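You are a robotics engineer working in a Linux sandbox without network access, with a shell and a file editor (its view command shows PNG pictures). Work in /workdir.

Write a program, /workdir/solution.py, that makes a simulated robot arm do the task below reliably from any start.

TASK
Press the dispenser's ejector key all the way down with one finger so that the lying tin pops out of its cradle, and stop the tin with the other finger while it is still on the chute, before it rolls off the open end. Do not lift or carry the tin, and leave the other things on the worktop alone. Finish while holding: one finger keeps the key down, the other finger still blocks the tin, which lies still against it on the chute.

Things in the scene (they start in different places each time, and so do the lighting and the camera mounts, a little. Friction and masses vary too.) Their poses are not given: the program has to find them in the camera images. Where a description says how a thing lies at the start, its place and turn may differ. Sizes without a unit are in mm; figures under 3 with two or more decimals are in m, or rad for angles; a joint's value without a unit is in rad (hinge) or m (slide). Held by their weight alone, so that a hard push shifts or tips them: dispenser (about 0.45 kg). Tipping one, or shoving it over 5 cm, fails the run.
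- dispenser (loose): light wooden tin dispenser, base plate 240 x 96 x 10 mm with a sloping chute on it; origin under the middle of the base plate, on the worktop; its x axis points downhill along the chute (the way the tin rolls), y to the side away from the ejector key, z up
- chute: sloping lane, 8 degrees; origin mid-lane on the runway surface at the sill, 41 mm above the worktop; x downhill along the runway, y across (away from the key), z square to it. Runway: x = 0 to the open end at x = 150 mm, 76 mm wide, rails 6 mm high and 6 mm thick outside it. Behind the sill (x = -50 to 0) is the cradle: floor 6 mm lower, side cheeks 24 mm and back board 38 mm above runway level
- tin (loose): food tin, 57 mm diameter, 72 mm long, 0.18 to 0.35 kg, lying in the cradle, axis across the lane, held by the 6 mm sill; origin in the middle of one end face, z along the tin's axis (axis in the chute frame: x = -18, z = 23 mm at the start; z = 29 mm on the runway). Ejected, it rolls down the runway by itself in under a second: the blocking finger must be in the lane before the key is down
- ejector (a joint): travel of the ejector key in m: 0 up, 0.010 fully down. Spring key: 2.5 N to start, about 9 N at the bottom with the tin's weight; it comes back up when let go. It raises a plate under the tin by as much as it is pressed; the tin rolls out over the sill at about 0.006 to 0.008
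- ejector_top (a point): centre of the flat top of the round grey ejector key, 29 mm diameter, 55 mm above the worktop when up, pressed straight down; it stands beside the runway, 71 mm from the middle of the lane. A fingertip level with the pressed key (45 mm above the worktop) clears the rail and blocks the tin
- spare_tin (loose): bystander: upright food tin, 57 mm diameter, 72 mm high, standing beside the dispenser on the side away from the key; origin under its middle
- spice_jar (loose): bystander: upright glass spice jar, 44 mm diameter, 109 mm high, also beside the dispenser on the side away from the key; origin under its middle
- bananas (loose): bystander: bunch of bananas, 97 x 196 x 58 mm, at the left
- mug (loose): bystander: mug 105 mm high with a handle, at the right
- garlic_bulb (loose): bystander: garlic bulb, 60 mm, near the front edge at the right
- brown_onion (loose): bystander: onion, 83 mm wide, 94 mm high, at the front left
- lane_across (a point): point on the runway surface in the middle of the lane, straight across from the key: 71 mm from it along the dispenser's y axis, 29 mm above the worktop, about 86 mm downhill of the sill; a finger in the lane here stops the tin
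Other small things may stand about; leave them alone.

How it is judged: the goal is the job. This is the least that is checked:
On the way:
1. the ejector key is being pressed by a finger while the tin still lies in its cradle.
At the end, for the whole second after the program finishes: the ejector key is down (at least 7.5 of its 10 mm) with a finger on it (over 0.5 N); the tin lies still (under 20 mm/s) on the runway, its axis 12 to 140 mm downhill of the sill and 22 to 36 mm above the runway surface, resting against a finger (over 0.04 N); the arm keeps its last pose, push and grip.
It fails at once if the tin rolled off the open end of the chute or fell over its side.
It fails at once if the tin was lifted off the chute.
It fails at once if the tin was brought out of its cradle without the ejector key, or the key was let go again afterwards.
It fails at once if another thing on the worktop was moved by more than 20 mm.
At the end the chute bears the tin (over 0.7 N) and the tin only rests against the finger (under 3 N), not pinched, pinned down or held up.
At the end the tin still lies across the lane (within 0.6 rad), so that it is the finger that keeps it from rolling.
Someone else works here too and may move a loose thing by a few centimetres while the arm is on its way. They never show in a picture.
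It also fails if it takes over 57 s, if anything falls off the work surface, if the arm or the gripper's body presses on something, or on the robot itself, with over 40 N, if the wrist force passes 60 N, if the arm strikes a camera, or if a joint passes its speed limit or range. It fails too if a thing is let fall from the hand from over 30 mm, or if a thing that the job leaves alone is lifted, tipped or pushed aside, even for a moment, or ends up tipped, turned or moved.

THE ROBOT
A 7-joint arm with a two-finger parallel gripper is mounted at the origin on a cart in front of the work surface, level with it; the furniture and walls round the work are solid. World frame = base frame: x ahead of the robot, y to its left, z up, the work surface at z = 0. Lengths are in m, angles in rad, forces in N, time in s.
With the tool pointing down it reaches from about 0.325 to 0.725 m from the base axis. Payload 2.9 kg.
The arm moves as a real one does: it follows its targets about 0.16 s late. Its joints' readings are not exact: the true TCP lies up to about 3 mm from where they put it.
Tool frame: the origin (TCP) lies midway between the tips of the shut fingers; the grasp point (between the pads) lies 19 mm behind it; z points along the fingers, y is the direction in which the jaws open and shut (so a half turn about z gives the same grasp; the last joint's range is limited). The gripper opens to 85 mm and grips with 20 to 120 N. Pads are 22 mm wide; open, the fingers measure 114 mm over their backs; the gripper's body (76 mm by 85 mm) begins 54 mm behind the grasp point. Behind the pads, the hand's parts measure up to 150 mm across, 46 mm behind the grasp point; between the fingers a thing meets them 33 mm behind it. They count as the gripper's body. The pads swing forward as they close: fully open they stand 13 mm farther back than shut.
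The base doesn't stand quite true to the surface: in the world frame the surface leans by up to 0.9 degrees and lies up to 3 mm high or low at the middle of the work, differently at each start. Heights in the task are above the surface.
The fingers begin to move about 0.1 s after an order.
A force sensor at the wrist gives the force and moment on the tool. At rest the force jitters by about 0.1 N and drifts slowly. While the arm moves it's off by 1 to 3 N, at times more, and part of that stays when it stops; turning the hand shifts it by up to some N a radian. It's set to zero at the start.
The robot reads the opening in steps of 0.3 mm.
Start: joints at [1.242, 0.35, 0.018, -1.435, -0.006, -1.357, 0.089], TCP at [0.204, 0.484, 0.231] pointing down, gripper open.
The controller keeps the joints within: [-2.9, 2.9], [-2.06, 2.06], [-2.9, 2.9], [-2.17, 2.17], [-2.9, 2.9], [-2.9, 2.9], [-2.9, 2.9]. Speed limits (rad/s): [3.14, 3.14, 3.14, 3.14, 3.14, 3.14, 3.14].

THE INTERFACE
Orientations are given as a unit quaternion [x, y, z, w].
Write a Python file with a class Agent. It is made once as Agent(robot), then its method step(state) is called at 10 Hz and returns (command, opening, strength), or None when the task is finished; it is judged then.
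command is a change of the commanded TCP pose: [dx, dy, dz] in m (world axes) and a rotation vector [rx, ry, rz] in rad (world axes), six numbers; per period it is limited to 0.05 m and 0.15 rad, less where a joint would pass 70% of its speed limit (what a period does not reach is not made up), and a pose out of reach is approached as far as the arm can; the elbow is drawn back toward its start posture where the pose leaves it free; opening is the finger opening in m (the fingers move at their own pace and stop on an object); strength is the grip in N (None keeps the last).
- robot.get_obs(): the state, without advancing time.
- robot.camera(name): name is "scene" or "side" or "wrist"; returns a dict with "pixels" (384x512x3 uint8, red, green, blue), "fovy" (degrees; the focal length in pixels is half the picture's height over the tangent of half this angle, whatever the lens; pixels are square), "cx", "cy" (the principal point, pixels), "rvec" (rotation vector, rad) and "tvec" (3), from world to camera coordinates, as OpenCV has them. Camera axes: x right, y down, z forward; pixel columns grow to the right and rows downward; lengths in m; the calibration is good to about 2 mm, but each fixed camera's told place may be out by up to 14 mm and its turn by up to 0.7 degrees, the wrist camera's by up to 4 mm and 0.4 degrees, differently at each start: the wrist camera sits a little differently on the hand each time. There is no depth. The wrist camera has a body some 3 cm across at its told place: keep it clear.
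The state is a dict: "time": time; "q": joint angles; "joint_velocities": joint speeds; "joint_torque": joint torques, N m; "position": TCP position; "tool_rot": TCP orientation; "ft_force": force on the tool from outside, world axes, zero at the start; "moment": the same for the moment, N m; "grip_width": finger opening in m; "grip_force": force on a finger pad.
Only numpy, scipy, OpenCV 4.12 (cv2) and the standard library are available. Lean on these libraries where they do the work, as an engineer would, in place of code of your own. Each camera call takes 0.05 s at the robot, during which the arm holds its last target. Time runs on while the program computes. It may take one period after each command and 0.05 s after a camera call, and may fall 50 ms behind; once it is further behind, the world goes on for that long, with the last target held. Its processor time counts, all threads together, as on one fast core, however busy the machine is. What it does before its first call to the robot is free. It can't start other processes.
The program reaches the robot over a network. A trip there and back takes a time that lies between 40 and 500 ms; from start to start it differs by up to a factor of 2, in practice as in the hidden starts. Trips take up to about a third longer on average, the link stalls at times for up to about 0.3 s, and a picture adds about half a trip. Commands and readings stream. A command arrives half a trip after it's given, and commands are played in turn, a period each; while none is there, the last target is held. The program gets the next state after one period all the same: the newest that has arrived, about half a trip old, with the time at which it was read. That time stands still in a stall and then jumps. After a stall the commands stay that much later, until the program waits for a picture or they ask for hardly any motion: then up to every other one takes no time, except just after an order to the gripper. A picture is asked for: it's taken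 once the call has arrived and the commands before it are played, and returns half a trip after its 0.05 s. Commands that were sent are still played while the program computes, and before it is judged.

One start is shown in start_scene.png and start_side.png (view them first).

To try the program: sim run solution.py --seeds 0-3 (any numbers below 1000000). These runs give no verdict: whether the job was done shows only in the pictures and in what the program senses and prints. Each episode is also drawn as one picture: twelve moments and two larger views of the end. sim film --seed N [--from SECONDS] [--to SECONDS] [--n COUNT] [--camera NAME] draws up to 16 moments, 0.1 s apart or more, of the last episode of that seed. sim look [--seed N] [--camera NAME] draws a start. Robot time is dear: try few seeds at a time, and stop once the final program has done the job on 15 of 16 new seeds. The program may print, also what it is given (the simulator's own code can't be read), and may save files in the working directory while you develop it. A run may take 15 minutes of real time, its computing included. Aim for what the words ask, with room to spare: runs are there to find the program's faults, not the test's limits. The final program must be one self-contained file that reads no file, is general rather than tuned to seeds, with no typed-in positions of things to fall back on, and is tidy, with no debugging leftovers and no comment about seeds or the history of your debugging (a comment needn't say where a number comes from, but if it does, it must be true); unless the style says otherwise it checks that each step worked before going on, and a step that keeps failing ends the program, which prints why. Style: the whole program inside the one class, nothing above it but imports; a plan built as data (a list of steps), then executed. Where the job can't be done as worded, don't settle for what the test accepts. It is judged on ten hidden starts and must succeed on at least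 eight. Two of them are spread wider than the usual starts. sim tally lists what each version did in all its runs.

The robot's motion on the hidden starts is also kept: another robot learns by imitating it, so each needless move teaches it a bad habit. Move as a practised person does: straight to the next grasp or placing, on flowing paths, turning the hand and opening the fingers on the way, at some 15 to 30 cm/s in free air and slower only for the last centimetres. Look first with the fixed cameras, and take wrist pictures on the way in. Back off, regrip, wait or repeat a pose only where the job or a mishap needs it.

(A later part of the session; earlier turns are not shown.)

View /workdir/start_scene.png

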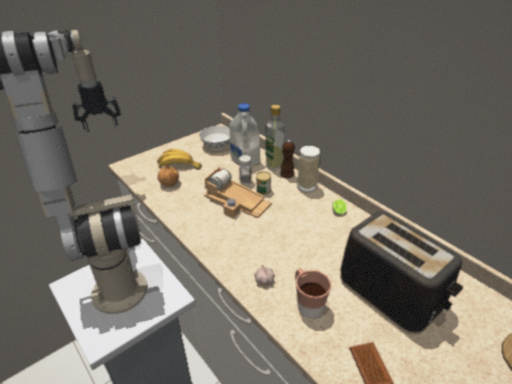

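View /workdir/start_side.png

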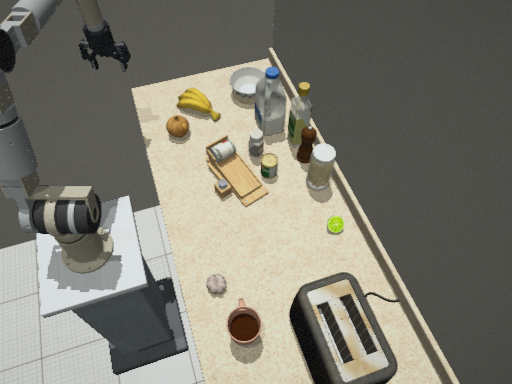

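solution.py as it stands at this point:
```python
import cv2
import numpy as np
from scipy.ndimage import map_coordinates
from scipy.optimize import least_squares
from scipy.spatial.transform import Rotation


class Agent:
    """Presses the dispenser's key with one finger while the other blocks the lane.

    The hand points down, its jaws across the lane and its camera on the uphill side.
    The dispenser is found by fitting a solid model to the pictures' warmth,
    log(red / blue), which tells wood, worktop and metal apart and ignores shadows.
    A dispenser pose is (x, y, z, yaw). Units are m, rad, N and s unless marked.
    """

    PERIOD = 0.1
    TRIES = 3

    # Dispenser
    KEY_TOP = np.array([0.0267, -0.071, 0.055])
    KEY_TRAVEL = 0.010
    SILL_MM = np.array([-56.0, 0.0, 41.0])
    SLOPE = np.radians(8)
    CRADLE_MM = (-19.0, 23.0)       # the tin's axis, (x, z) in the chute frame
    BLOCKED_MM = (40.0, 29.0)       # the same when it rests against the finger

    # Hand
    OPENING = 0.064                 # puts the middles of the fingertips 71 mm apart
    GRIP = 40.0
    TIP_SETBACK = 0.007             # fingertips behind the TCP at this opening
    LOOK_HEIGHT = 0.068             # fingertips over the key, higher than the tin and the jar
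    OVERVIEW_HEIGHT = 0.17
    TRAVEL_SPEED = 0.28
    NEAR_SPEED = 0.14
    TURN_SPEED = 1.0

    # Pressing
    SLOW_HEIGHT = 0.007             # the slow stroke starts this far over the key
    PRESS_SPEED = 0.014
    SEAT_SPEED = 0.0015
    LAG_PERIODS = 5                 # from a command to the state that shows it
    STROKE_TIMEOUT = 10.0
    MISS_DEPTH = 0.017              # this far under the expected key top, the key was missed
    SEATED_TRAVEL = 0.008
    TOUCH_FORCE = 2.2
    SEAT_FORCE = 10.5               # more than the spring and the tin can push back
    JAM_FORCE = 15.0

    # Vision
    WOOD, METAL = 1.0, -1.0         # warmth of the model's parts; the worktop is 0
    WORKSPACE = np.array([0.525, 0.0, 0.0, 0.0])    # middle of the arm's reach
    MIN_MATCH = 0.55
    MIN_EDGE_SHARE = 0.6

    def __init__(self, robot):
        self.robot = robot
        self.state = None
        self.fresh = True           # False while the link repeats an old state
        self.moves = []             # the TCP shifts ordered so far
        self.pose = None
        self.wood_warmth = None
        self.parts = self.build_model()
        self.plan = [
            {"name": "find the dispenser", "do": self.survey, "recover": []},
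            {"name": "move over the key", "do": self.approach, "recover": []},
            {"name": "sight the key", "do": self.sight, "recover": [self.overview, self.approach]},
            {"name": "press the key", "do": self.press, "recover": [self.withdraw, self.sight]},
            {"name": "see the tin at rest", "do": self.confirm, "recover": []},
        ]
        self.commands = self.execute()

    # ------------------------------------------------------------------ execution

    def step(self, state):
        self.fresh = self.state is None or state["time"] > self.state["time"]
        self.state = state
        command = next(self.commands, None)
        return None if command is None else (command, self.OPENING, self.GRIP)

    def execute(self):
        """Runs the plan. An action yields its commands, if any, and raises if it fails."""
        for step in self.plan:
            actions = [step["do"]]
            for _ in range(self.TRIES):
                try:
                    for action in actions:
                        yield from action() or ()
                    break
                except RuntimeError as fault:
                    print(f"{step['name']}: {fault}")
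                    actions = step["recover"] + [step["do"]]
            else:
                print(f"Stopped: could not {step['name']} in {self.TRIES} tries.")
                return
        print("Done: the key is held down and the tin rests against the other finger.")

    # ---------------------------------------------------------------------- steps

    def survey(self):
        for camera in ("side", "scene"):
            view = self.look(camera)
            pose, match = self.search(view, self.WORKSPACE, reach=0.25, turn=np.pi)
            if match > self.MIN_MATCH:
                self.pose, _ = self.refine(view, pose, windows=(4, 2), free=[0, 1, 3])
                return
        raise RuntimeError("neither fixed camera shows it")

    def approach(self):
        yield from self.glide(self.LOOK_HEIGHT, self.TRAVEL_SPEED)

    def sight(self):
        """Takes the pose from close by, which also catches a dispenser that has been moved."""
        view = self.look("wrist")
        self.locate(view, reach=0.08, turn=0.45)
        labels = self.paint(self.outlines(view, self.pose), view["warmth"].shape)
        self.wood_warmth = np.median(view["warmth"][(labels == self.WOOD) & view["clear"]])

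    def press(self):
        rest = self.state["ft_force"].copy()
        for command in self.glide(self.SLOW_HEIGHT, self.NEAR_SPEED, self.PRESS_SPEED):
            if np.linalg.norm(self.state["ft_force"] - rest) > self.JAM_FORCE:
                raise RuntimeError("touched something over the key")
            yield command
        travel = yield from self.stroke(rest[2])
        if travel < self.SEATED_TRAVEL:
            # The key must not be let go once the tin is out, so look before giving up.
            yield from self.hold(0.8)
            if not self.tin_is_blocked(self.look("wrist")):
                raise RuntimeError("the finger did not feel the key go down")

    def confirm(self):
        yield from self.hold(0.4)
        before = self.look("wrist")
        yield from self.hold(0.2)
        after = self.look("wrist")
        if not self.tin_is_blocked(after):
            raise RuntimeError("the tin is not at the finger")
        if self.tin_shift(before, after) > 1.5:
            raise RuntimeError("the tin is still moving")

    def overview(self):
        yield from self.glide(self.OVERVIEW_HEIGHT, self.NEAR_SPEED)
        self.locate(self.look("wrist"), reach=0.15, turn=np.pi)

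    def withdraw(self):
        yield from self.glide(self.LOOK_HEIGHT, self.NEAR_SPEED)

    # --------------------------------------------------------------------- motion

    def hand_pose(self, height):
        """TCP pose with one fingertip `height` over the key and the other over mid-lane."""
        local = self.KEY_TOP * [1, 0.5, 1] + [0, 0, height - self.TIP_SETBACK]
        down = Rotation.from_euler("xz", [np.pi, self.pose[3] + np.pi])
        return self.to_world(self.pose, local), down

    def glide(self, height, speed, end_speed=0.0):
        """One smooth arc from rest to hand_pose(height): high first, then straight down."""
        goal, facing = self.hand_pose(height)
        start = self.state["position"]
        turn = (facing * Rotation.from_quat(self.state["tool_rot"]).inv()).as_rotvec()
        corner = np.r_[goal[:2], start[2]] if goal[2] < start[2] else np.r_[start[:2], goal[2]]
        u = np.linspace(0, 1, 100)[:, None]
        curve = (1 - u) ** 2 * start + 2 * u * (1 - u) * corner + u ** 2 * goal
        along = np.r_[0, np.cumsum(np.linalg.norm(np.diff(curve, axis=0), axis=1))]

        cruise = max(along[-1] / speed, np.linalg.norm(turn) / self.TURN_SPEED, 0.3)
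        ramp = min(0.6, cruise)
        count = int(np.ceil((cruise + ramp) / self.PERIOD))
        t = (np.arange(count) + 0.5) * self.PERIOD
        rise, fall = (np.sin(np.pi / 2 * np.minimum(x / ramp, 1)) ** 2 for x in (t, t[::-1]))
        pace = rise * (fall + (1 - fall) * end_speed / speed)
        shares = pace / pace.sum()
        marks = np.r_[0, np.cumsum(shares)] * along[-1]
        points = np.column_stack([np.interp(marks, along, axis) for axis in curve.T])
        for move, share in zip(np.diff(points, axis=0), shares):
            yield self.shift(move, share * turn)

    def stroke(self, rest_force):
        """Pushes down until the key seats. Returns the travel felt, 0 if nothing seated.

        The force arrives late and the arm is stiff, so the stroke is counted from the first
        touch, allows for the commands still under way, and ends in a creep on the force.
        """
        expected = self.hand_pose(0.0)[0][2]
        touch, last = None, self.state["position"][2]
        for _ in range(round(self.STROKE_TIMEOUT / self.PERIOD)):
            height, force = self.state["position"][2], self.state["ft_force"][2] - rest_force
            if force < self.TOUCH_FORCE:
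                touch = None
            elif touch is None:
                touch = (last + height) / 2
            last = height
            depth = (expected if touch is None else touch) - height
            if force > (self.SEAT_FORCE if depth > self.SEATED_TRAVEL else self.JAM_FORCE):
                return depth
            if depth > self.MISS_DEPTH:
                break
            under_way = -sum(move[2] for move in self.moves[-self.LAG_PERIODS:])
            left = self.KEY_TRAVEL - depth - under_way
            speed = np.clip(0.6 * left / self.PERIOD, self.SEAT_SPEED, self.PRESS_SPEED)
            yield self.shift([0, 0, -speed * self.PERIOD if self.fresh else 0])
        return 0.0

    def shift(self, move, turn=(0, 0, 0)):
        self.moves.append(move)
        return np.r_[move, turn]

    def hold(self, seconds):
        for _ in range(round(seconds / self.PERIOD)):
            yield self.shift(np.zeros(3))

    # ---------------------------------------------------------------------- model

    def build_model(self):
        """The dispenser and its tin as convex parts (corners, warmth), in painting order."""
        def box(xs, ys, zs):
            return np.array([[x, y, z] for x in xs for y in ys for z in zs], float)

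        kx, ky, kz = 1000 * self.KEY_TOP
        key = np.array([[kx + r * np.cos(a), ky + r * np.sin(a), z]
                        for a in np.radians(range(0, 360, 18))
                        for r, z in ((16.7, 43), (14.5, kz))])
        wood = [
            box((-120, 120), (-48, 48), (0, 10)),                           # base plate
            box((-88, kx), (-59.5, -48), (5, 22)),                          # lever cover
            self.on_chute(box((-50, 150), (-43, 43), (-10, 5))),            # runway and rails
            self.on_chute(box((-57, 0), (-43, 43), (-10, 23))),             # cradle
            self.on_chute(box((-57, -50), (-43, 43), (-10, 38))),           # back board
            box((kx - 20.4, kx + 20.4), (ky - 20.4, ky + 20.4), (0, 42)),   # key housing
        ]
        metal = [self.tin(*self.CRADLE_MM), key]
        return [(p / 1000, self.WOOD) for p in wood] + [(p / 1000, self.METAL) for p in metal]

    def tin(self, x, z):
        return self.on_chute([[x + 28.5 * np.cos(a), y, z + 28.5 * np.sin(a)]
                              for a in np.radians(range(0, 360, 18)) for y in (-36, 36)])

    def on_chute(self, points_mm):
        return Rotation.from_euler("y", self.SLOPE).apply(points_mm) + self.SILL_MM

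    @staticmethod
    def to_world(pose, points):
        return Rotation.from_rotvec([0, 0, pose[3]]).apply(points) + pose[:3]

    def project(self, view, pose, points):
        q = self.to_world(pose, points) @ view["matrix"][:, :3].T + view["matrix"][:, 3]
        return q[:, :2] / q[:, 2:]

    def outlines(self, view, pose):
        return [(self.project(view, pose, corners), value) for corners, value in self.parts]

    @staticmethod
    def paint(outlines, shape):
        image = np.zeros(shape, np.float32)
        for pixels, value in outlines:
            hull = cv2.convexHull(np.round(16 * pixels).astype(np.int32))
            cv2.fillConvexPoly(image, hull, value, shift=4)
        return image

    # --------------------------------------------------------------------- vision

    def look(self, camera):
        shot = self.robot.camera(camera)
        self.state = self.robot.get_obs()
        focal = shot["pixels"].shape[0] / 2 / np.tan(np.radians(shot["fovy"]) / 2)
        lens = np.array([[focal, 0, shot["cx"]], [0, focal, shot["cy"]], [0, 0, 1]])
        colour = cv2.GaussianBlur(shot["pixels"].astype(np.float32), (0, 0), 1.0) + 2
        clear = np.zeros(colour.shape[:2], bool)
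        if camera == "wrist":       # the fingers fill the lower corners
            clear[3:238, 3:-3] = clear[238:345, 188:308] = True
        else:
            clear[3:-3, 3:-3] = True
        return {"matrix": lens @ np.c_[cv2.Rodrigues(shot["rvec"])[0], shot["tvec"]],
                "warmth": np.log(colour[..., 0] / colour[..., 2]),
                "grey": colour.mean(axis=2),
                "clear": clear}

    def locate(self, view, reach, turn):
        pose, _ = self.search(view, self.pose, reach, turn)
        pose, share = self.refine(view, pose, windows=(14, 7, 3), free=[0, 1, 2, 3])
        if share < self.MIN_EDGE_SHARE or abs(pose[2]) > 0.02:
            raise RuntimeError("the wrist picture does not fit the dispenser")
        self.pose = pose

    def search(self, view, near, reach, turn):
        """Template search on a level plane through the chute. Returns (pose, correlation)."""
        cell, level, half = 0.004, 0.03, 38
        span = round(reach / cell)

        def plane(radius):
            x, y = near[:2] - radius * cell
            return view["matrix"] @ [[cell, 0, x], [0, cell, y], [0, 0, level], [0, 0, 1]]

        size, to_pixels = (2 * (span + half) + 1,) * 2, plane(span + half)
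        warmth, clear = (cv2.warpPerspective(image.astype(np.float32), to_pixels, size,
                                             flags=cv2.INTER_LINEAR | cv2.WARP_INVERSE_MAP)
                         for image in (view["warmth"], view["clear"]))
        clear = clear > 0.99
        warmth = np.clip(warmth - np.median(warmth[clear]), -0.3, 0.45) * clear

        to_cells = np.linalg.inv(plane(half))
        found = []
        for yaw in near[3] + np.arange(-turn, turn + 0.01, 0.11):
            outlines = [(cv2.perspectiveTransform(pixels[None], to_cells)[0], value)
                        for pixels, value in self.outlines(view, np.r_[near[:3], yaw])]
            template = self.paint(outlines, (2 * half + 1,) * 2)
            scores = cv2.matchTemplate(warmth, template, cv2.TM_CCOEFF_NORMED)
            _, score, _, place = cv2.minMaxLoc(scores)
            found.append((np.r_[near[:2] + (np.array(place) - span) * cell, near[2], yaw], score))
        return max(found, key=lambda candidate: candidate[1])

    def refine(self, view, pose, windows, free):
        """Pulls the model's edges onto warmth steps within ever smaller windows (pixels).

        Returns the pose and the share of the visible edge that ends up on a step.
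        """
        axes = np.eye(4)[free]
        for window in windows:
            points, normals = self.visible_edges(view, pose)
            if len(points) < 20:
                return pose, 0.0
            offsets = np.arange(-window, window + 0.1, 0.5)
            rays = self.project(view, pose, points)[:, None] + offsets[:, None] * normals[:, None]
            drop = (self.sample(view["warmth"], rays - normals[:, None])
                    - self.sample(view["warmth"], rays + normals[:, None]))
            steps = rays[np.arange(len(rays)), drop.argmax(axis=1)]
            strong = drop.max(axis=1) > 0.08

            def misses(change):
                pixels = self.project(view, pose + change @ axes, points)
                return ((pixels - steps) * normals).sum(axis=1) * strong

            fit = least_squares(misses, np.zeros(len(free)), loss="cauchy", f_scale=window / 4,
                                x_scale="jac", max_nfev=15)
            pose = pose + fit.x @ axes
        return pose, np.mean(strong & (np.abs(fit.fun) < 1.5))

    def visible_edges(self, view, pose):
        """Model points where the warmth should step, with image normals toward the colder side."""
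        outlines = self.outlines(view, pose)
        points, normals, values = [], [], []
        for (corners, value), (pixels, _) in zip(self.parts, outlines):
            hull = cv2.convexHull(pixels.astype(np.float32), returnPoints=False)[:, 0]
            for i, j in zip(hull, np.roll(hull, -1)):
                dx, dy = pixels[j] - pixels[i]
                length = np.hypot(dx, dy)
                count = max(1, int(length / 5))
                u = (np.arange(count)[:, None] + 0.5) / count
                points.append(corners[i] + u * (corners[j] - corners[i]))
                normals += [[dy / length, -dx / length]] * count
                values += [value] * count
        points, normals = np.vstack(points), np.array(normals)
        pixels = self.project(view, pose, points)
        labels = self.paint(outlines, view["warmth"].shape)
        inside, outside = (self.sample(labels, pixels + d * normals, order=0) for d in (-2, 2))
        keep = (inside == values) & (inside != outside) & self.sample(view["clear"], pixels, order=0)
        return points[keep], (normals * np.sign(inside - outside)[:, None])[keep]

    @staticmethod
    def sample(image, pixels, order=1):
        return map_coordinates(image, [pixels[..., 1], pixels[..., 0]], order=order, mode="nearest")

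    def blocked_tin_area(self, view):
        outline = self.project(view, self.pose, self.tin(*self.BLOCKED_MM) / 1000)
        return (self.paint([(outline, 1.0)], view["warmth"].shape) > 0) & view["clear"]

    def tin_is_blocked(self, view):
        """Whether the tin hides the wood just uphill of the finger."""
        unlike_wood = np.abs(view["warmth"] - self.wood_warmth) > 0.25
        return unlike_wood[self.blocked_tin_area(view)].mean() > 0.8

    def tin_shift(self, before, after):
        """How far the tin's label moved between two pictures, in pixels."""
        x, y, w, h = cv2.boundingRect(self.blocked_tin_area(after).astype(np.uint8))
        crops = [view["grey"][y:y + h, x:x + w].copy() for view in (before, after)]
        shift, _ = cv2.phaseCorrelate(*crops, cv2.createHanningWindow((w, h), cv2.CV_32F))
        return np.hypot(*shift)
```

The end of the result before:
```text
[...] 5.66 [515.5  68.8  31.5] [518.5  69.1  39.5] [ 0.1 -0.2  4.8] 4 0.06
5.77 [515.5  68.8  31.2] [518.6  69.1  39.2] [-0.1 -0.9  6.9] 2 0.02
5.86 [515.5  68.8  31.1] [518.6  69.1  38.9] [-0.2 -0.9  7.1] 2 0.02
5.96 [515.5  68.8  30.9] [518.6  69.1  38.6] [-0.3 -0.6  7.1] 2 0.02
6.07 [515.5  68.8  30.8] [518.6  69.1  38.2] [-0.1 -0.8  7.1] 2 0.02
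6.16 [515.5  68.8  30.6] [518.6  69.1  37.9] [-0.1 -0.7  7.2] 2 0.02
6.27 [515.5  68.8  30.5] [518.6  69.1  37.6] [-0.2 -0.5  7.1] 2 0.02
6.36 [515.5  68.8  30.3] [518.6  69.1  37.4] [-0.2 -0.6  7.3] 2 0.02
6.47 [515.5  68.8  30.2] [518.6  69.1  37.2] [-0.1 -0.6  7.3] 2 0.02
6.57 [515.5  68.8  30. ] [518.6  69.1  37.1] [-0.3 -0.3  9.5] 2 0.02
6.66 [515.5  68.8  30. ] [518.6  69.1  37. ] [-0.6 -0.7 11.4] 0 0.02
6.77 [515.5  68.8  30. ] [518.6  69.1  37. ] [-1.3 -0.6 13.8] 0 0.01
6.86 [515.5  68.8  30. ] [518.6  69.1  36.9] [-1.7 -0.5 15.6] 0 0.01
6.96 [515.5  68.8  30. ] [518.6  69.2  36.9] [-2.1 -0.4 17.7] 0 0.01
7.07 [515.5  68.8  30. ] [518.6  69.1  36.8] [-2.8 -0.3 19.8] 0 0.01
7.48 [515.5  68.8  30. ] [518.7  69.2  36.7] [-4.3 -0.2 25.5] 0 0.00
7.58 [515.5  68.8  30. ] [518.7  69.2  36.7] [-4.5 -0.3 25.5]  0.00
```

```bash
cd /workdir; python3 - <<'E'
import pickle,glob,numpy as np
np.set_printoptions(precision=4,suppress=True,linewidth=220)
for k in (-2,-1):
  d=pickle.load(open(sorted(glob.glob('data/r_*'))[k],'rb')); print()
  for st in [l[0] for l in d['log'][-26:]]+[p[2] for p in d['pics'][-2:]]: print('%.2f'%st['time'],st['q'][[1,3,4,5,6]],st['joint_velocities'][4:].round(3),st['joint_torque'].round(2),st['moment'].round(2),st['ft_force'].round(1),'%.1f %.1f'%(st['grip_width']*1e3,st['grip_force']))
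E
sim film --seed 5 --from 6.9 --to 9.3 --n 16 --camera wrist
```

```text

4.77 [ 0.5537 -1.6602  0.0689 -0.933  -1.1366] [-0.021  0.032  0.017] [ -2.6  -18.22   0.4    5.44  -1.94   0.93   0.11] [-0.01 -0.01  0.02] [ 0.1 -0.3  0.8] 63.9 0.0
4.87 [ 0.5549 -1.6621  0.0669 -0.9298 -1.1351] [-0.02   0.032  0.016] [ -2.62 -18.27   0.44   5.46  -1.96   0.93   0.1 ] [-0.01 -0.03  0.01] [ 0.  -0.1  0.7] 63.9 0.0
4.96 [ 0.5552 -1.6626  0.0648 -0.9297 -1.129 ] [-0.019  0.016  0.05 ] [ -2.67 -15.85   0.73   3.8   -1.76   0.99   0.1 ] [ 0.07  0.12 -0.01] [0.4 0.1 6.1] 63.9 2.6
5.07 [ 0.5565 -1.6645  0.0628 -0.9265 -1.1266] [-0.018  0.029  0.014] [ -2.64 -16.18   0.68   4.05  -1.81   0.96   0.11] [ 0.1   0.11 -0.02] [0.5 0.3 6.1] 63.9 2.6
5.17 [ 0.5576 -1.6663  0.0611 -0.9233 -1.1252] [-0.017  0.032  0.013] [ -2.66 -16.13   0.71   3.98  -1.83   1.03   0.09] [0.09 0.13 0.  ] [0.7 0.1 6.5] 64.2 2.7
5.27 [ 0.559  -1.668   0.0594 -0.9201 -1.1239] [-0.017  0.031  0.013] [ -2.72 -16.06   0.73   3.96  -1.81   1.07   0.08] [ 0.1   0.15 -0.  ] [0.4 0.1 6.7] 64.2 2.9
5.37 [ 0.5602 -1.6697  0.0578 -0.9171 -1.1226] [-0.016  0.027  0.013] [ -2.71 -16.15   0.72   3.94  -1.83   1.07   0.11] [ 0.1   0.13 -0.01] [0.5 0.  6.4] 64.2 2.9
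5.44 [ 0.5608 -1.6708  0.0566 -0.9152 -1.1216] [-0.015  0.029  0.014] [ -2.69 -16.29   0.7    4.06  -1.85   1.01   0.08] [0.09 0.07 0.01] [0.6 0.  5.2] 64.2 2.3
5.57 [ 0.5615 -1.6723  0.0545 -0.9131 -1.1187] [-0.015  0.011  0.012] [ -2.64 -16.57   0.71   4.07  -1.81   0.94   0.11] [0.07 0.04 0.01] [ 0.9 -0.4  5.2] 64.2 2.3
5.66 [ 0.5615 -1.6735  0.0526 -0.9122 -1.1123] [ 0.001  0.011 -0.01 ] [ -2.08 -16.77   0.87   5.03  -1.71   0.99  -0.1 ] [0.03 0.   0.01] [ 0.1 -0.2  4.8] 63.9 2.4
5.77 [ 0.5613 -1.6742  0.0512 -0.9114 -1.1131] [-0.017  0.003  0.009] [ -2.33 -16.61   1.12   4.09  -1.7    1.29  -0.02] [-0.05  0.2  -0.05] [-0.1 -0.9  6.9] 64.2 3.2
5.86 [ 0.5614 -1.6749  0.05   -0.9106 -1.1123] [-0.014  0.007  0.012] [ -2.26 -16.41   1.12   4.1   -1.76   1.26   0.  ] [-0.    0.21 -0.07] [-0.2 -0.9  7.1] 64.2 3.3
5.96 [ 0.5614 -1.6758  0.0486 -0.9096 -1.1112] [-0.014  0.008  0.011] [ -2.28 -16.13   1.14   4.09  -1.75   1.27   0.02] [-0.01  0.21 -0.08] [-0.3 -0.6  7.1] 64.2 3.3
6.07 [ 0.5614 -1.6766  0.0471 -0.9086 -1.11  ] [-0.013  0.007  0.01 ] [ -2.3  -16.12   1.16   4.08  -1.77   1.26   0.03] [ 0.    0.22 -0.07] [-0.1 -0.8  7.1] 64.2 3.4
6.16 [ 0.5614 -1.6772  0.0458 -0.908  -1.1091] [-0.013  0.007  0.01 ] [ -2.3  -16.4    1.16   4.07  -1.75   1.28   0.02] [-0.    0.21 -0.08] [-0.1 -0.7  7.2] 64.2 3.4
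6.27 [ 0.5614 -1.6778  0.0445 -0.9073 -1.1079] [-0.012  0.005  0.01 ] [ -2.32 -16.86   1.16   4.02  -1.75   1.27   0.04] [ 0.02  0.21 -0.07] [-0.2 -0.5  7.1] 64.2 3.5
6.36 [ 0.5613 -1.6783  0.0433 -0.9069 -1.107 ] [-0.013  0.006  0.01 ] [ -2.32 -17.24   1.17   3.99  -1.76   1.28   0.01] [ 0.01  0.21 -0.07] [-0.2 -0.6  7.3] 64.2 3.5
6.47 [ 0.5613 -1.6789  0.042  -0.9063 -1.106 ] [-0.012  0.004  0.01 ] [ -2.32 -17.64   1.16   3.97  -1.77   1.27   0.03] [ 0.03  0.21 -0.07] [-0.1 -0.6  7.3] 64.2 3.5
6.57 [ 0.5612 -1.6792  0.0408 -0.9063 -1.1052] [-0.015 -0.003  0.003] [ -2.3  -18.05   1.22   3.6   -1.73   1.43   0.05] [ 0.07  0.33 -0.07] [-0.3 -0.3  9.5] 64.2 4.6
6.66 [ 0.5611 -1.6793  0.0395 -0.9064 -1.1044] [-0.016 -0.001  0.012] [ -2.34 -18.35   1.4    3.31  -1.65   1.62   0.05] [ 0.04  0.46 -0.07] [-0.6 -0.7 11.4] 64.2 5.6
6.77 [ 0.5611 -1.6795  0.0383 -0.9065 -1.1035] [-0.011 -0.001  0.011] [ -2.48 -18.66   1.44   2.99  -1.64   1.8    0.04] [ 0.08  0.64 -0.07] [-1.3 -0.6 13.8] 64.2 6.8
6.86 [ 0.5609 -1.6796  0.0373 -0.9066 -1.1027] [-0.01  -0.002  0.009] [ -2.56 -18.9    1.53   2.71  -1.65   1.95   0.03] [ 0.11  0.79 -0.06] [-1.7 -0.5 15.6] 64.2 7.7
6.96 [ 0.5608 -1.6798  0.0362 -0.9068 -1.1019] [-0.009 -0.001  0.009] [ -2.6  -19.37   1.62   2.42  -1.62   2.1    0.07] [ 0.15  0.93 -0.06] [-2.1 -0.4 17.7] 64.2 8.7
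7.07 [ 0.5607 -1.68    0.0352 -0.9069 -1.1011] [-0.009 -0.002  0.01 ] [ -2.65 -20.09   1.64   2.2   -1.61   2.16   0.04] [ 0.19  1.12 -0.06] [-2.8 -0.3 19.8] 64.2 9.8
7.48 [ 0.5605 -1.6803  0.0322 -0.9073 -1.0991] [-0.004 -0.002  0.002] [ -2.85 -21.85   1.82   1.58  -1.58   2.32   0.06] [ 0.24  1.61 -0.05] [-4.3 -0.2 25.5] 64.2 12.6
7.58 [ 0.5605 -1.6803  0.032  -0.9073 -1.099 ] [-0.001  0.001 -0.001] [ -2.91 -21.89   1.88   1.58  -1.6    2.32   0.07] [ 0.24  1.66 -0.04] [-4.5 -0.3 25.5] 64.2 12.7
7.38 [ 0.5604 -1.6803  0.0325 -0.9073 -1.0992] [-0.004 -0.     0.004] [ -2.87 -21.79   1.84   1.67  -1.58   2.28   0.05] [ 0.24  1.57 -0.05] [-4.3 -0.3 24.9] 64.2 12.4
7.88 [ 0.5604 -1.6804  0.0308 -0.9077 -1.0983] [-0.005 -0.     0.   ] [ -3.   -23.08   1.93   0.97  -1.62   2.35   0.08] [ 0.23  1.99 -0.02] [-5.8 -0.3 27.6] 64.2 13.7

5.45 [ 0.5438 -1.6723  0.1006 -0.9403 -1.7596] [-0.031  0.033  0.026] [ -2.28 -17.29   0.31   5.55  -1.94   0.93   0.11] [-0.01 -0.02 -0.01] [ 0.1 -0.   0.3] 63.9 0.0
5.55 [ 0.544  -1.6746  0.0976 -0.9369 -1.7572] [-0.03   0.036  0.024] [ -2.29 -17.08   0.41   5.4   -1.94   0.94   0.1 ] [-0.02 -0.03 -0.01] [ 0.  -0.2  0.8] 63.9 0.0
5.65 [ 0.545  -1.677   0.0947 -0.9334 -1.7549] [-0.029  0.035  0.022] [ -2.23 -17.59   0.38   5.53  -1.94   0.93   0.1 ] [-0.01 -0.02  0.  ] [ 0.2 -0.   0.3] 63.9 0.0
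5.75 [ 0.5456 -1.6787  0.0915 -0.9312 -1.751 ] [-0.034 -0.011  0.065] [ -2.35 -16.17   0.54   4.16  -1.74   0.99   0.1 ] [ 0.03  0.05 -0.01] [0.3 0.1 4.4] 63.9 1.9
5.85 [ 0.5459 -1.6806  0.0886 -0.9285 -1.7482] [-0.025  0.036  0.014] [ -2.35 -15.71   0.75   4.45  -1.67   1.26   0.13] [ 0.08  0.22 -0.01] [-0.3 -0.1  5.3] 64.2 2.5
5.93 [ 0.5465 -1.6825  0.0866 -0.9257 -1.7471] [-0.026  0.03   0.021] [ -2.28 -15.69   0.78   4.45  -1.71   1.27   0.11] [ 0.09  0.23 -0.01] [-0.1  0.2  5.5] 64.2 2.6
6.05 [ 0.5473 -1.6847  0.0836 -0.9222 -1.7447] [-0.024  0.03   0.021] [ -2.32 -15.55   0.79   4.36  -1.73   1.32   0.09] [ 0.09  0.24 -0.01] [-0.3  0.4  5.7] 64.2 2.7
6.15 [ 0.5481 -1.6867  0.0812 -0.9193 -1.7427] [-0.025  0.028  0.019] [ -2.3  -15.67   0.79   4.39  -1.73   1.33   0.09] [0.1  0.23 0.  ] [-0.3  0.5  5.7] 64.2 2.8
6.25 [ 0.5486 -1.6884  0.0788 -0.9168 -1.7408] [-0.024  0.02   0.02 ] [ -2.28 -15.77   0.79   4.39  -1.71   1.3    0.1 ] [ 0.1   0.22 -0.01] [-0.1  0.4  5.7] 64.2 2.7
6.35 [ 0.5486 -1.69    0.0765 -0.9148 -1.7392] [-0.022  0.018  0.013] [ -2.23 -16.22   0.8    4.56  -1.74   1.24   0.08] [ 0.05  0.17 -0.01] [-0.1  0.4  4.6] 64.2 2.2
6.44 [ 0.5486 -1.6911  0.0743 -0.9135 -1.7379] [-0.023  0.012  0.015] [ -2.26 -17.1    0.82   4.52  -1.74   1.26   0.11] [ 0.08  0.2  -0.  ] [-0.3  0.3  4.7] 64.2 2.3
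6.55 [ 0.5488 -1.6925  0.0699 -0.9119 -1.7251] [ 0.064  0.011 -0.317] [ -2.32 -18.72   1.89   4.91  -1.2    0.94  -0.14] [-0.09  0.12 -0.15] [-0.4 -3.5  3.5] 63.9 3.0
6.65 [ 0.5486 -1.6931  0.0692 -0.9113 -1.7245] [-0.012  0.003  0.019] [ -2.08 -19.5    1.12   4.2   -1.54   1.17   0.05] [-0.03  0.17 -0.09] [-0.3 -0.5  5.7] 64.2 3.2
6.75 [ 0.5485 -1.694   0.0673 -0.9103 -1.7226] [-0.02   0.009  0.02 ] [ -1.96 -19.85   1.23   4.05  -1.64   1.25   0.  ] [ 0.02  0.18 -0.11] [-0.1 -0.1  6.3] 64.2 3.4
6.85 [ 0.5485 -1.6949  0.0653 -0.9094 -1.7209] [-0.019  0.009  0.017] [ -2.   -20.57   1.26   4.01  -1.63   1.2   -0.01] [ 0.03  0.19 -0.11] [-0.1 -0.1  6.5] 64.2 3.5
6.94 [ 0.5485 -1.6958  0.0634 -0.9086 -1.7194] [-0.019  0.008  0.015] [ -1.97 -21.5    1.29   3.92  -1.65   1.2    0.03] [ 0.02  0.16 -0.11] [ 0.  -0.1  6.7] 64.2 3.5
7.04 [ 0.5485 -1.6965  0.0615 -0.9079 -1.718 ] [-0.019  0.007  0.014] [ -1.99 -22.54   1.26   3.87  -1.64   1.16  -0.  ] [ 0.03  0.16 -0.12] [-0.1 -0.2  6.8] 64.2 3.6
7.15 [ 0.5485 -1.6973  0.0595 -0.9072 -1.7163] [-0.017  0.006  0.015] [ -1.98 -23.65   1.26   3.79  -1.63   1.13   0.02] [ 0.03  0.14 -0.12] [ 0.  -0.3  6.9] 64.2 3.6
7.24 [ 0.5484 -1.6979  0.0578 -0.9068 -1.715 ] [-0.019 -0.003  0.014] [ -1.98 -24.51   1.3    3.61  -1.63   1.21  -0.02] [ 0.05  0.19 -0.12] [-0.1 -0.1  8.2] 64.2 4.4
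7.35 [ 0.5482 -1.6982  0.0558 -0.907  -1.7132] [-0.021 -0.003  0.02 ] [ -2.28 -25.45   1.44   3.02  -1.57   1.42  -0.01] [ 0.2   0.46 -0.14] [-0.9  0.5 12.2] 64.2 6.2
7.45 [ 0.548  -1.6984  0.054  -0.9072 -1.7119] [-0.021 -0.002  0.013] [ -2.35 -26.28   1.61   2.62  -1.51   1.66  -0.03] [ 0.32  0.7  -0.15] [-1.4  1.1 15.5] 64.2 7.9
7.55 [ 0.5479 -1.6987  0.052  -0.9074 -1.7106] [-0.019 -0.002  0.014] [ -2.35 -27.23   1.81   2.22  -1.38   1.82  -0.04] [ 0.36  0.93 -0.16] [-2.   1.1 18.6] 64.2 9.5
7.65 [ 0.5478 -1.6989  0.0501 -0.9076 -1.7092] [-0.019 -0.002  0.013] [ -2.31 -28.38   2.04   1.87  -1.26   1.92  -0.04] [ 0.43  1.19 -0.15] [-2.6  1.5 21.7] 64.2 11.0
7.75 [ 0.5474 -1.6993  0.0484 -0.9077 -1.7081] [-0.014  0.     0.012] [ -2.31 -27.69   2.11   1.84  -1.2    2.01  -0.01] [ 0.41  1.2  -0.15] [-2.6  1.4 21.9] 64.2 11.0
8.06 [ 0.5463 -1.7005  0.045  -0.9076 -1.7054] [-0.004  0.     0.003] [ -2.28 -27.84   2.07   1.74  -1.22   2.15   0.01] [ 0.39  1.12 -0.15] [-2.2  1.3 21.5] 64.2 10.8
8.17 [ 0.5461 -1.7006  0.0445 -0.9076 -1.705 ] [-0.005  0.     0.005] [ -2.28 -27.86   2.08   1.73  -1.21   2.15  -0.02] [ 0.37  1.1  -0.15] [-2.2  1.3 21.5] 64.2 10.8
7.95 [ 0.5465 -1.7002  0.0457 -0.9076 -1.706 ] [-0.01  -0.001  0.008] [ -2.22 -27.8    2.06   1.75  -1.2    2.13  -0.03] [ 0.39  1.13 -0.15] [-2.3  1.2 21.7] 64.2 10.9
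8.38 [ 0.5455 -1.7012  0.0427 -0.9075 -1.7036] [-0.006  0.001  0.005] [ -2.24 -27.94   2.08   1.64  -1.18   2.22  -0.02] [ 0.34  1.06 -0.16] [-1.9  1.1 21.2] 64.2 10.7
picture: /workdir/pics/part_1_5.png
```

```bash
cd /workdir; for D in 0.003 0.0085; do cat solution.py > t.py; cat >> t.py <<E

Base=Agent
class Agent(Base):
    z0=None
    def step(s,st):
        if s.z0 is None and st['position'][2]<.07 and st['ft_force'][2]>3.5: s.z0=st['position'][2]
        if s.z0 is not None and s.z0-st['position'][2]>=($D if $D>.005 else 0): print(st['time'],st['ft_force']); return None
        return super().step(st)
E
sim run t.py --seeds 5; done
```

```text
seed 5: ran (6.45 s, 0.05 s of it while the program computed)
  peaks (forces smoothed over 0.04 s; joint_speed as a share of its limit): {'wrist_N': 6.24, 'joint_speed': 0.23}
  printed:
    4.95 [0.34163474 0.18551392 6.04844908]
seed 5 drawn, picture: /workdir/pics/film_13_5.png
1 run
seed 5: ran (7.45 s)
  peaks (forces smoothed over 0.04 s; joint_speed as a share of its limit): {'wrist_N': 7.45, 'joint_speed': 0.48}
  printed:
    5.9167 [-0.07475835 -0.76503646  6.94796867]
seed 5 drawn, picture: /workdir/pics/film_14_5.png
1 run
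```

```bash
cd /workdir; mk(){ sed "s/yield self.shift(\[0, 0, -speed \* self.PERIOD if self.fresh else 0\])/yield self.shift([0, 0, -speed * self.PERIOD if self.fresh else 0], [0,0,$1*self.PERIOD*(-0.006<depth<0.0085)])/" solution.py | cat - wrap.txt > t.py; }
mk 0.04; sim run t.py --seeds 5-6 | grep -E "seed .:|peaks|final"; mk -0.04; sim run t.py --seeds 4,7 | grep -E "seed .:|peaks|final"
cat > jq.py <<'E'
import pickle,glob,numpy as np,sys
np.set_printoptions(precision=4,suppress=True,linewidth=220)
for k in sys.argv[1:]:
  d=pickle.load(open(sorted(glob.glob('data/r_*'))[int(k)],'rb')); print(); L=[l[0] for l in d['log']]
  i=[j for j,s in enumerate(L) if s['position'][2]<.07 and s['ft_force'][2]>3.5][0]
  for p,st in zip(L[i-4:],L[i-3:i+14]): print('%.2f'%st['time'],(st['position']*1e3).round(1),((st['q']-p['q'])[4:]*1e3).round(1),st['joint_velocities'][4:].round(3),st['joint_torque'][6].round(2),st['moment'][2].round(2),st['ft_force'].round(1))
E
python3 jq.py -4 -3 -2 -1
```

```text
seed 5: ran (9.27 s)
  peaks (forces smoothed over 0.04 s; joint_speed as a share of its limit): {'wrist_N': 28.71, 'joint_speed': 0.28}
    final F [-3.5  1.3 25.6] q7 -1.13
seed 6: ran (9.62 s, 0.05 s of it while the program computed)
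  peaks (forces smoothed over 0.04 s; joint_speed as a share of its limit): {'wrist_N': 18.53, 'joint_speed': 0.28}
    final F [-1.6  1.1 17.7] q7 -1.77
seed 4: ran (8.54 s, 0.06 s of it while the program computed)
  peaks (forces smoothed over 0.04 s; joint_speed as a share of its limit): {'wrist_N': 31.73, 'joint_speed': 0.79}
    final F [-6.9 -0.8 30.2] q7 -0.89
seed 7: ran (9.79 s, 0.06 s of it while the program computed)
  peaks (forces smoothed over 0.04 s; joint_speed as a share of its limit): {'wrist_N': 28.44, 'joint_speed': 0.26}
    final F [-3.8  0.2 27.7] q7 -1.20

4.51 [518.8  69.8  52.4] [-1.9  6.7  2.4] [-0.021  0.058  0.024] 0.07 0.02 [0.1 0.1 0.8]
4.62 [518.9  69.8  50.2] [-2.3  5.3  2.4] [-0.021  0.042  0.019] 0.1 0.0 [ 0.5 -0.1  0.8]
4.71 [518.9  69.8  48.7] [-1.9  3.5  1.6] [-0.02   0.036  0.018] 0.11 0.02 [ 0.4 -0.1  0.9]
4.82 [518.9  69.7  47.2] [-2.3  3.   2.8] [-0.032 -0.015  0.099] 0.08 0.01 [0.5 0.  4.5]
4.92 [518.8  69.6  46.5] [-2.3  1.   5.9] [-0.018  0.034  0.007] 0.07 -0.0 [0.5 0.  5.5]
5.02 [518.8  69.7  45.2] [-2.1  3.3  1. ] [-0.021  0.031  0.016] 0.05 0.01 [0.5 0.3 6. ]
5.11 [518.8  69.7  43.9] [-2.   3.   1.4] [-0.023  0.033  0.016] -0.12 -0.02 [0.6 0.4 6.4]
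5.21 [518.8  69.7  42.6] [-2.3  3.3  1.7] [-0.023  0.032  0.019] -0.11 0.01 [0.4 0.1 6.9]
5.31 [518.8  69.8  41.4] [-2.1  3.  -1.4] [-0.021  0.025 -0.02 ] -0.1 -0.01 [0.8 0.2 6.6]
5.42 [518.9  69.9  40.3] [-2.2  2.8 -2.2] [-0.021  0.019 -0.021] -0.16 -0.02 [1.1 0.5 5.2]
5.52 [518.9  70.1  39.8] [-2.1  1.4 -2.1] [-0.021  0.013 -0.021] -0.1 -0.01 [0.9 0.4 5.2]
5.62 [518.7  69.6  39.3] [-2.2  0.4 -1.9] [-0.044 -0.004 -0.052] -0.16 -0.08 [ 1.  -0.7  4.5]
5.72 [518.8  69.7  39. ] [-2.1  0.6 -1.5] [-0.021  0.011 -0.025] -0.25 -0.11 [0.5 0.2 6.7]
5.82 [518.8  69.8  38.6] [-1.9  0.8 -2.3] [-0.018  0.011 -0.023] -0.26 -0.12 [ 0.5 -0.   7.1]
5.92 [518.8  69.9  38.3] [-1.8  1.  -2.2] [-0.017  0.009 -0.017] -0.27 -0.14 [0.6 0.4 7.1]
6.02 [518.8  70.   37.9] [-1.6  0.7 -0.9] [-0.014  0.008 -0.003] -0.26 -0.15 [0.7 0.7 7. ]
6.12 [518.9  70.   37.7] [-1.3  0.6 -0. ] [-0.012  0.006  0.001] -0.26 -0.15 [0.8 0.8 7. ]

5.45 [ 481.  -178.4   53.6] [-3.7  3.2  0. ] [-0.036  0.034 -0.   ] 0.06 -0.01 [ 0.1 -0.   0.3]
5.55 [ 481.1 -178.4   52.5] [-3.6  3.5 -0.1] [-0.035  0.035 -0.001] -0.12 -0.01 [-0.  -0.2  0.7]
5.65 [ 481.1 -178.4   51.3] [-3.4  3.6 -1.5] [-0.034  0.034 -0.016] -0.1 0.0 [ 0.2 -0.   0.3]
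5.75 [ 481.1 -178.5   50. ] [-3.6  2.8  0.4] [-0.049 -0.012  0.117] -0.1 -0.01 [0.4 0.2 4.4]
5.85 [ 481.1 -178.4   49.1] [-3.5  2.3  1.7] [-0.028  0.037 -0.022] -0.08 -0.02 [-0.2 -0.   4.9]
5.93 [ 481.  -178.4   47.9] [-2.6  2.9  0.6] [-0.032  0.032  0.037] -0.1 -0.01 [-0.   0.2  5.4]
6.05 [ 481.1 -178.3   46.5] [-3.5  3.6  0.5] [-0.031  0.03  -0.016] -0.12 -0.02 [-0.2  0.5  5.7]
6.15 [ 481.1 -178.1   45.3] [-3.   2.9 -1.6] [-0.029  0.027 -0.016] -0.12 -0.01 [-0.2  0.5  5.7]
6.25 [ 481.1 -178.    44.3] [-2.8  2.4 -1.6] [-0.028  0.02  -0.016] -0.12 -0.03 [-0.1  0.6  5.7]
6.35 [ 481.1 -177.8   43.6] [-2.8  1.9 -2.6] [-0.024  0.017 -0.053] -0.14 -0.03 [-0.   0.6  4.6]
6.44 [ 481.1 -177.6   43. ] [-2.6  1.3 -4.4] [-0.03   0.012 -0.044] -0.11 -0.03 [-0.4  0.4  4.7]
6.55 [ 481.1 -177.8   42.3] [-4.1  1.8 -3.7] [ 0.044  0.027 -0.35 ] -0.14 -0.05 [-0.2 -2.6  5. ]
6.65 [ 481.1 -177.8   41.8] [-1.1  0.9 -2.6] [-0.031  0.007  0.019] -0.21 -0.13 [-0.1  0.1  5.4]
6.75 [ 481.1 -177.7   41.3] [-2.4  0.9 -1.5] [-0.024  0.01  -0.018] -0.28 -0.16 [0.1 0.8 6.1]
6.85 [ 481.1 -177.5   40.9] [-2.4  0.9 -1.6] [-0.023  0.007 -0.008] -0.29 -0.17 [-0.   0.7  6.5]
6.94 [ 481.1 -177.5   40.5] [-1.9  0.7 -0.3] [-0.017  0.006  0.001] -0.26 -0.17 [0.1 0.7 6.7]
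7.04 [ 481.1 -177.4   40.2] [-1.7  0.6 -0.1] [-0.018  0.005 -0.001] -0.2 -0.19 [-0.1  0.6  6.9]

4.48 [456.9  48.2  52.9] [-0.   2.7  1.6] [0.    0.018 0.018] 0.1 -0.01 [ 0.1  0.1 -0.2]
4.58 [456.8  48.8  52.2] [0.  1.5 2. ] [-0.     0.013  0.021] 0.09 0.0 [ 0.1  0.4 -0.1]
4.67 [456.7  48.8  51.6] [-2.4  1.6  2.1] [-0.024  0.005  0.123] 0.09 0.0 [0.4 0.5 0.9]
4.78 [456.6  48.6  51.3] [-3.5  0.2  8.2] [-0.028  0.031 -0.032] 0.09 0.02 [-0.4  0.3  6.3]
4.88 [456.7  48.8  50.1] [-2.4  3.6 -3.9] [-0.017  0.033  0.046] 0.11 0.02 [-0.1 -0.2  5.9]
4.97 [456.6  48.7  48.9] [-1.2  3.   4.2] [-0.014  0.035  0.048] 0.13 0.02 [-0.4 -0.1  6. ]
5.08 [456.6  48.6  47.4] [-1.5  3.6  5.1] [-0.015  0.034  0.048] 0.16 0.05 [-0.4  0.2  6.1]
5.18 [456.5  48.4  46. ] [-1.3  3.3  4.7] [-0.01   0.033  0.049] 0.15 0.04 [-0.6 -0.2  6.5]
5.28 [456.4  48.3  44.7] [-1.2  3.4  4.9] [-0.012  0.043  0.052] 0.16 0.05 [-0.5 -0.5  4.9]
5.38 [456.3  48.1  43.6] [-0.9  2.7  5.2] [-0.016  0.026  0.058] 0.13 0.06 [-1.1  0.   5.1]
5.48 [456.1  47.4  42.5] [-1.4  2.2 14.2] [-0.027 -0.007  0.111] -0.08 -0.01 [-2.1  3.1  5.4]
5.58 [456.2  47.4  42.2] [-1.7  0.8  0.7] [-0.014  0.012  0.07 ] 0.09 0.0 [-2.1 -0.2  6. ]
5.68 [456.1  47.3  41.9] [-1.5  0.9  5.7] [-0.016  0.006  0.053] 0.1 -0.01 [-2.4 -0.5  6.1]
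5.78 [456.   47.2  41.6] [-1.3  0.4  4.1] [-0.014  0.004  0.046] 0.12 0.03 [-2.7 -0.7  6.3]
5.88 [456.   47.1  41.4] [-1.6  0.2  3.6] [-0.018 -0.003  0.025] 0.12 0.01 [-2.9 -0.6  8.3]
5.97 [456.   47.1  41.3] [-1.6 -0.3  2. ] [-0.016 -0.002  0.023] 0.1 0.01 [-3.9 -0.5 12.7]
6.08 [455.9  47.   41.2] [-1.7 -0.3  1.7] [-0.017 -0.004  0.02 ] 0.1 0.0 [-5.  -0.3 17.4]

5.28 [468.  -27.5  51.2] [-2.9  4.2  2.4] [-0.024  0.038  0.02 ] 0.09 -0.01 [-0.1 -0.3  0.7]
5.38 [468.  -27.5  49.8] [-2.2  3.7  2.3] [-0.021  0.036  0.029] 0.11 0.01 [-0.1 -0.3  0.7]
5.47 [468.  -27.6  48.5] [-1.8  3.3  3.3] [-0.018  0.037  0.042] 0.1 -0.0 [0.2 0.2 0.6]
5.57 [467.9 -27.7  47.7] [-2.1  1.4  5.4] [-0.018  0.015  0.044] 0.08 -0.01 [0.2 0.3 5.1]
5.67 [467.8 -27.7  46.3] [-1.6  3.5  4.5] [-0.015  0.038  0.04 ] 0.11 0.01 [ 0.5 -0.5  5. ]
5.78 [467.8 -27.8  44.8] [-1.7  3.9  4.5] [-0.016  0.032  0.05 ] 0.11 0.0 [ 0.2 -0.1  5.8]
5.88 [467.7 -27.9  43.4] [-1.5  3.3  5. ] [-0.014  0.033  0.05 ] 0.11 0.02 [ 0.3 -0.2  6.1]
5.97 [467.6 -28.   42. ] [-1.5  3.3  5. ] [-0.015  0.028  0.051] 0.12 0.03 [-0.  -0.8  6.3]
6.07 [467.6 -28.1  41.1] [-1.3  2.6  4.7] [-0.015  0.024  0.051] 0.12 0.04 [ 0.2 -0.8  5.2]
6.17 [467.5 -28.2  40.4] [-1.6  1.6  5.1] [-0.016  0.011  0.053] 0.17 0.04 [ 0.2 -0.9  5.4]
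6.28 [467.4 -28.7  40. ] [-1.2  0.8 12.7] [-0.01   0.003  0.208] 0.1 -0.0 [-0.8  1.1  6.6]
6.38 [467.3 -28.7  39.7] [-1.4  0.6  2.3] [-0.017  0.006  0.054] 0.1 -0.01 [-0.5 -0.5  6.1]
6.47 [467.2 -28.8  39.3] [-1.5  0.6  4.7] [-0.015  0.008  0.054] 0.1 0.0 [-0.4 -0.7  6.4]
6.58 [467.2 -29.   39. ] [-1.5  0.9  5.6] [-0.012  0.009  0.052] 0.09 0.01 [-0.5 -0.8  6.5]
6.67 [467.1 -29.1  38.6] [-1.1  0.8  4.6] [-0.012  0.008  0.049] 0.09 -0.0 [-0.4 -0.7  6.8]
6.77 [467.  -29.2  38.3] [-1.3  0.7  4.7] [-0.015  0.006  0.044] 0.11 0.01 [-0.5 -0.8  6.7]
6.87 [467.  -29.3  38. ] [-1.6  0.6  4.7] [-0.016  0.007  0.054] 0.11 -0.0 [-0.7 -0.7  6.9]
```

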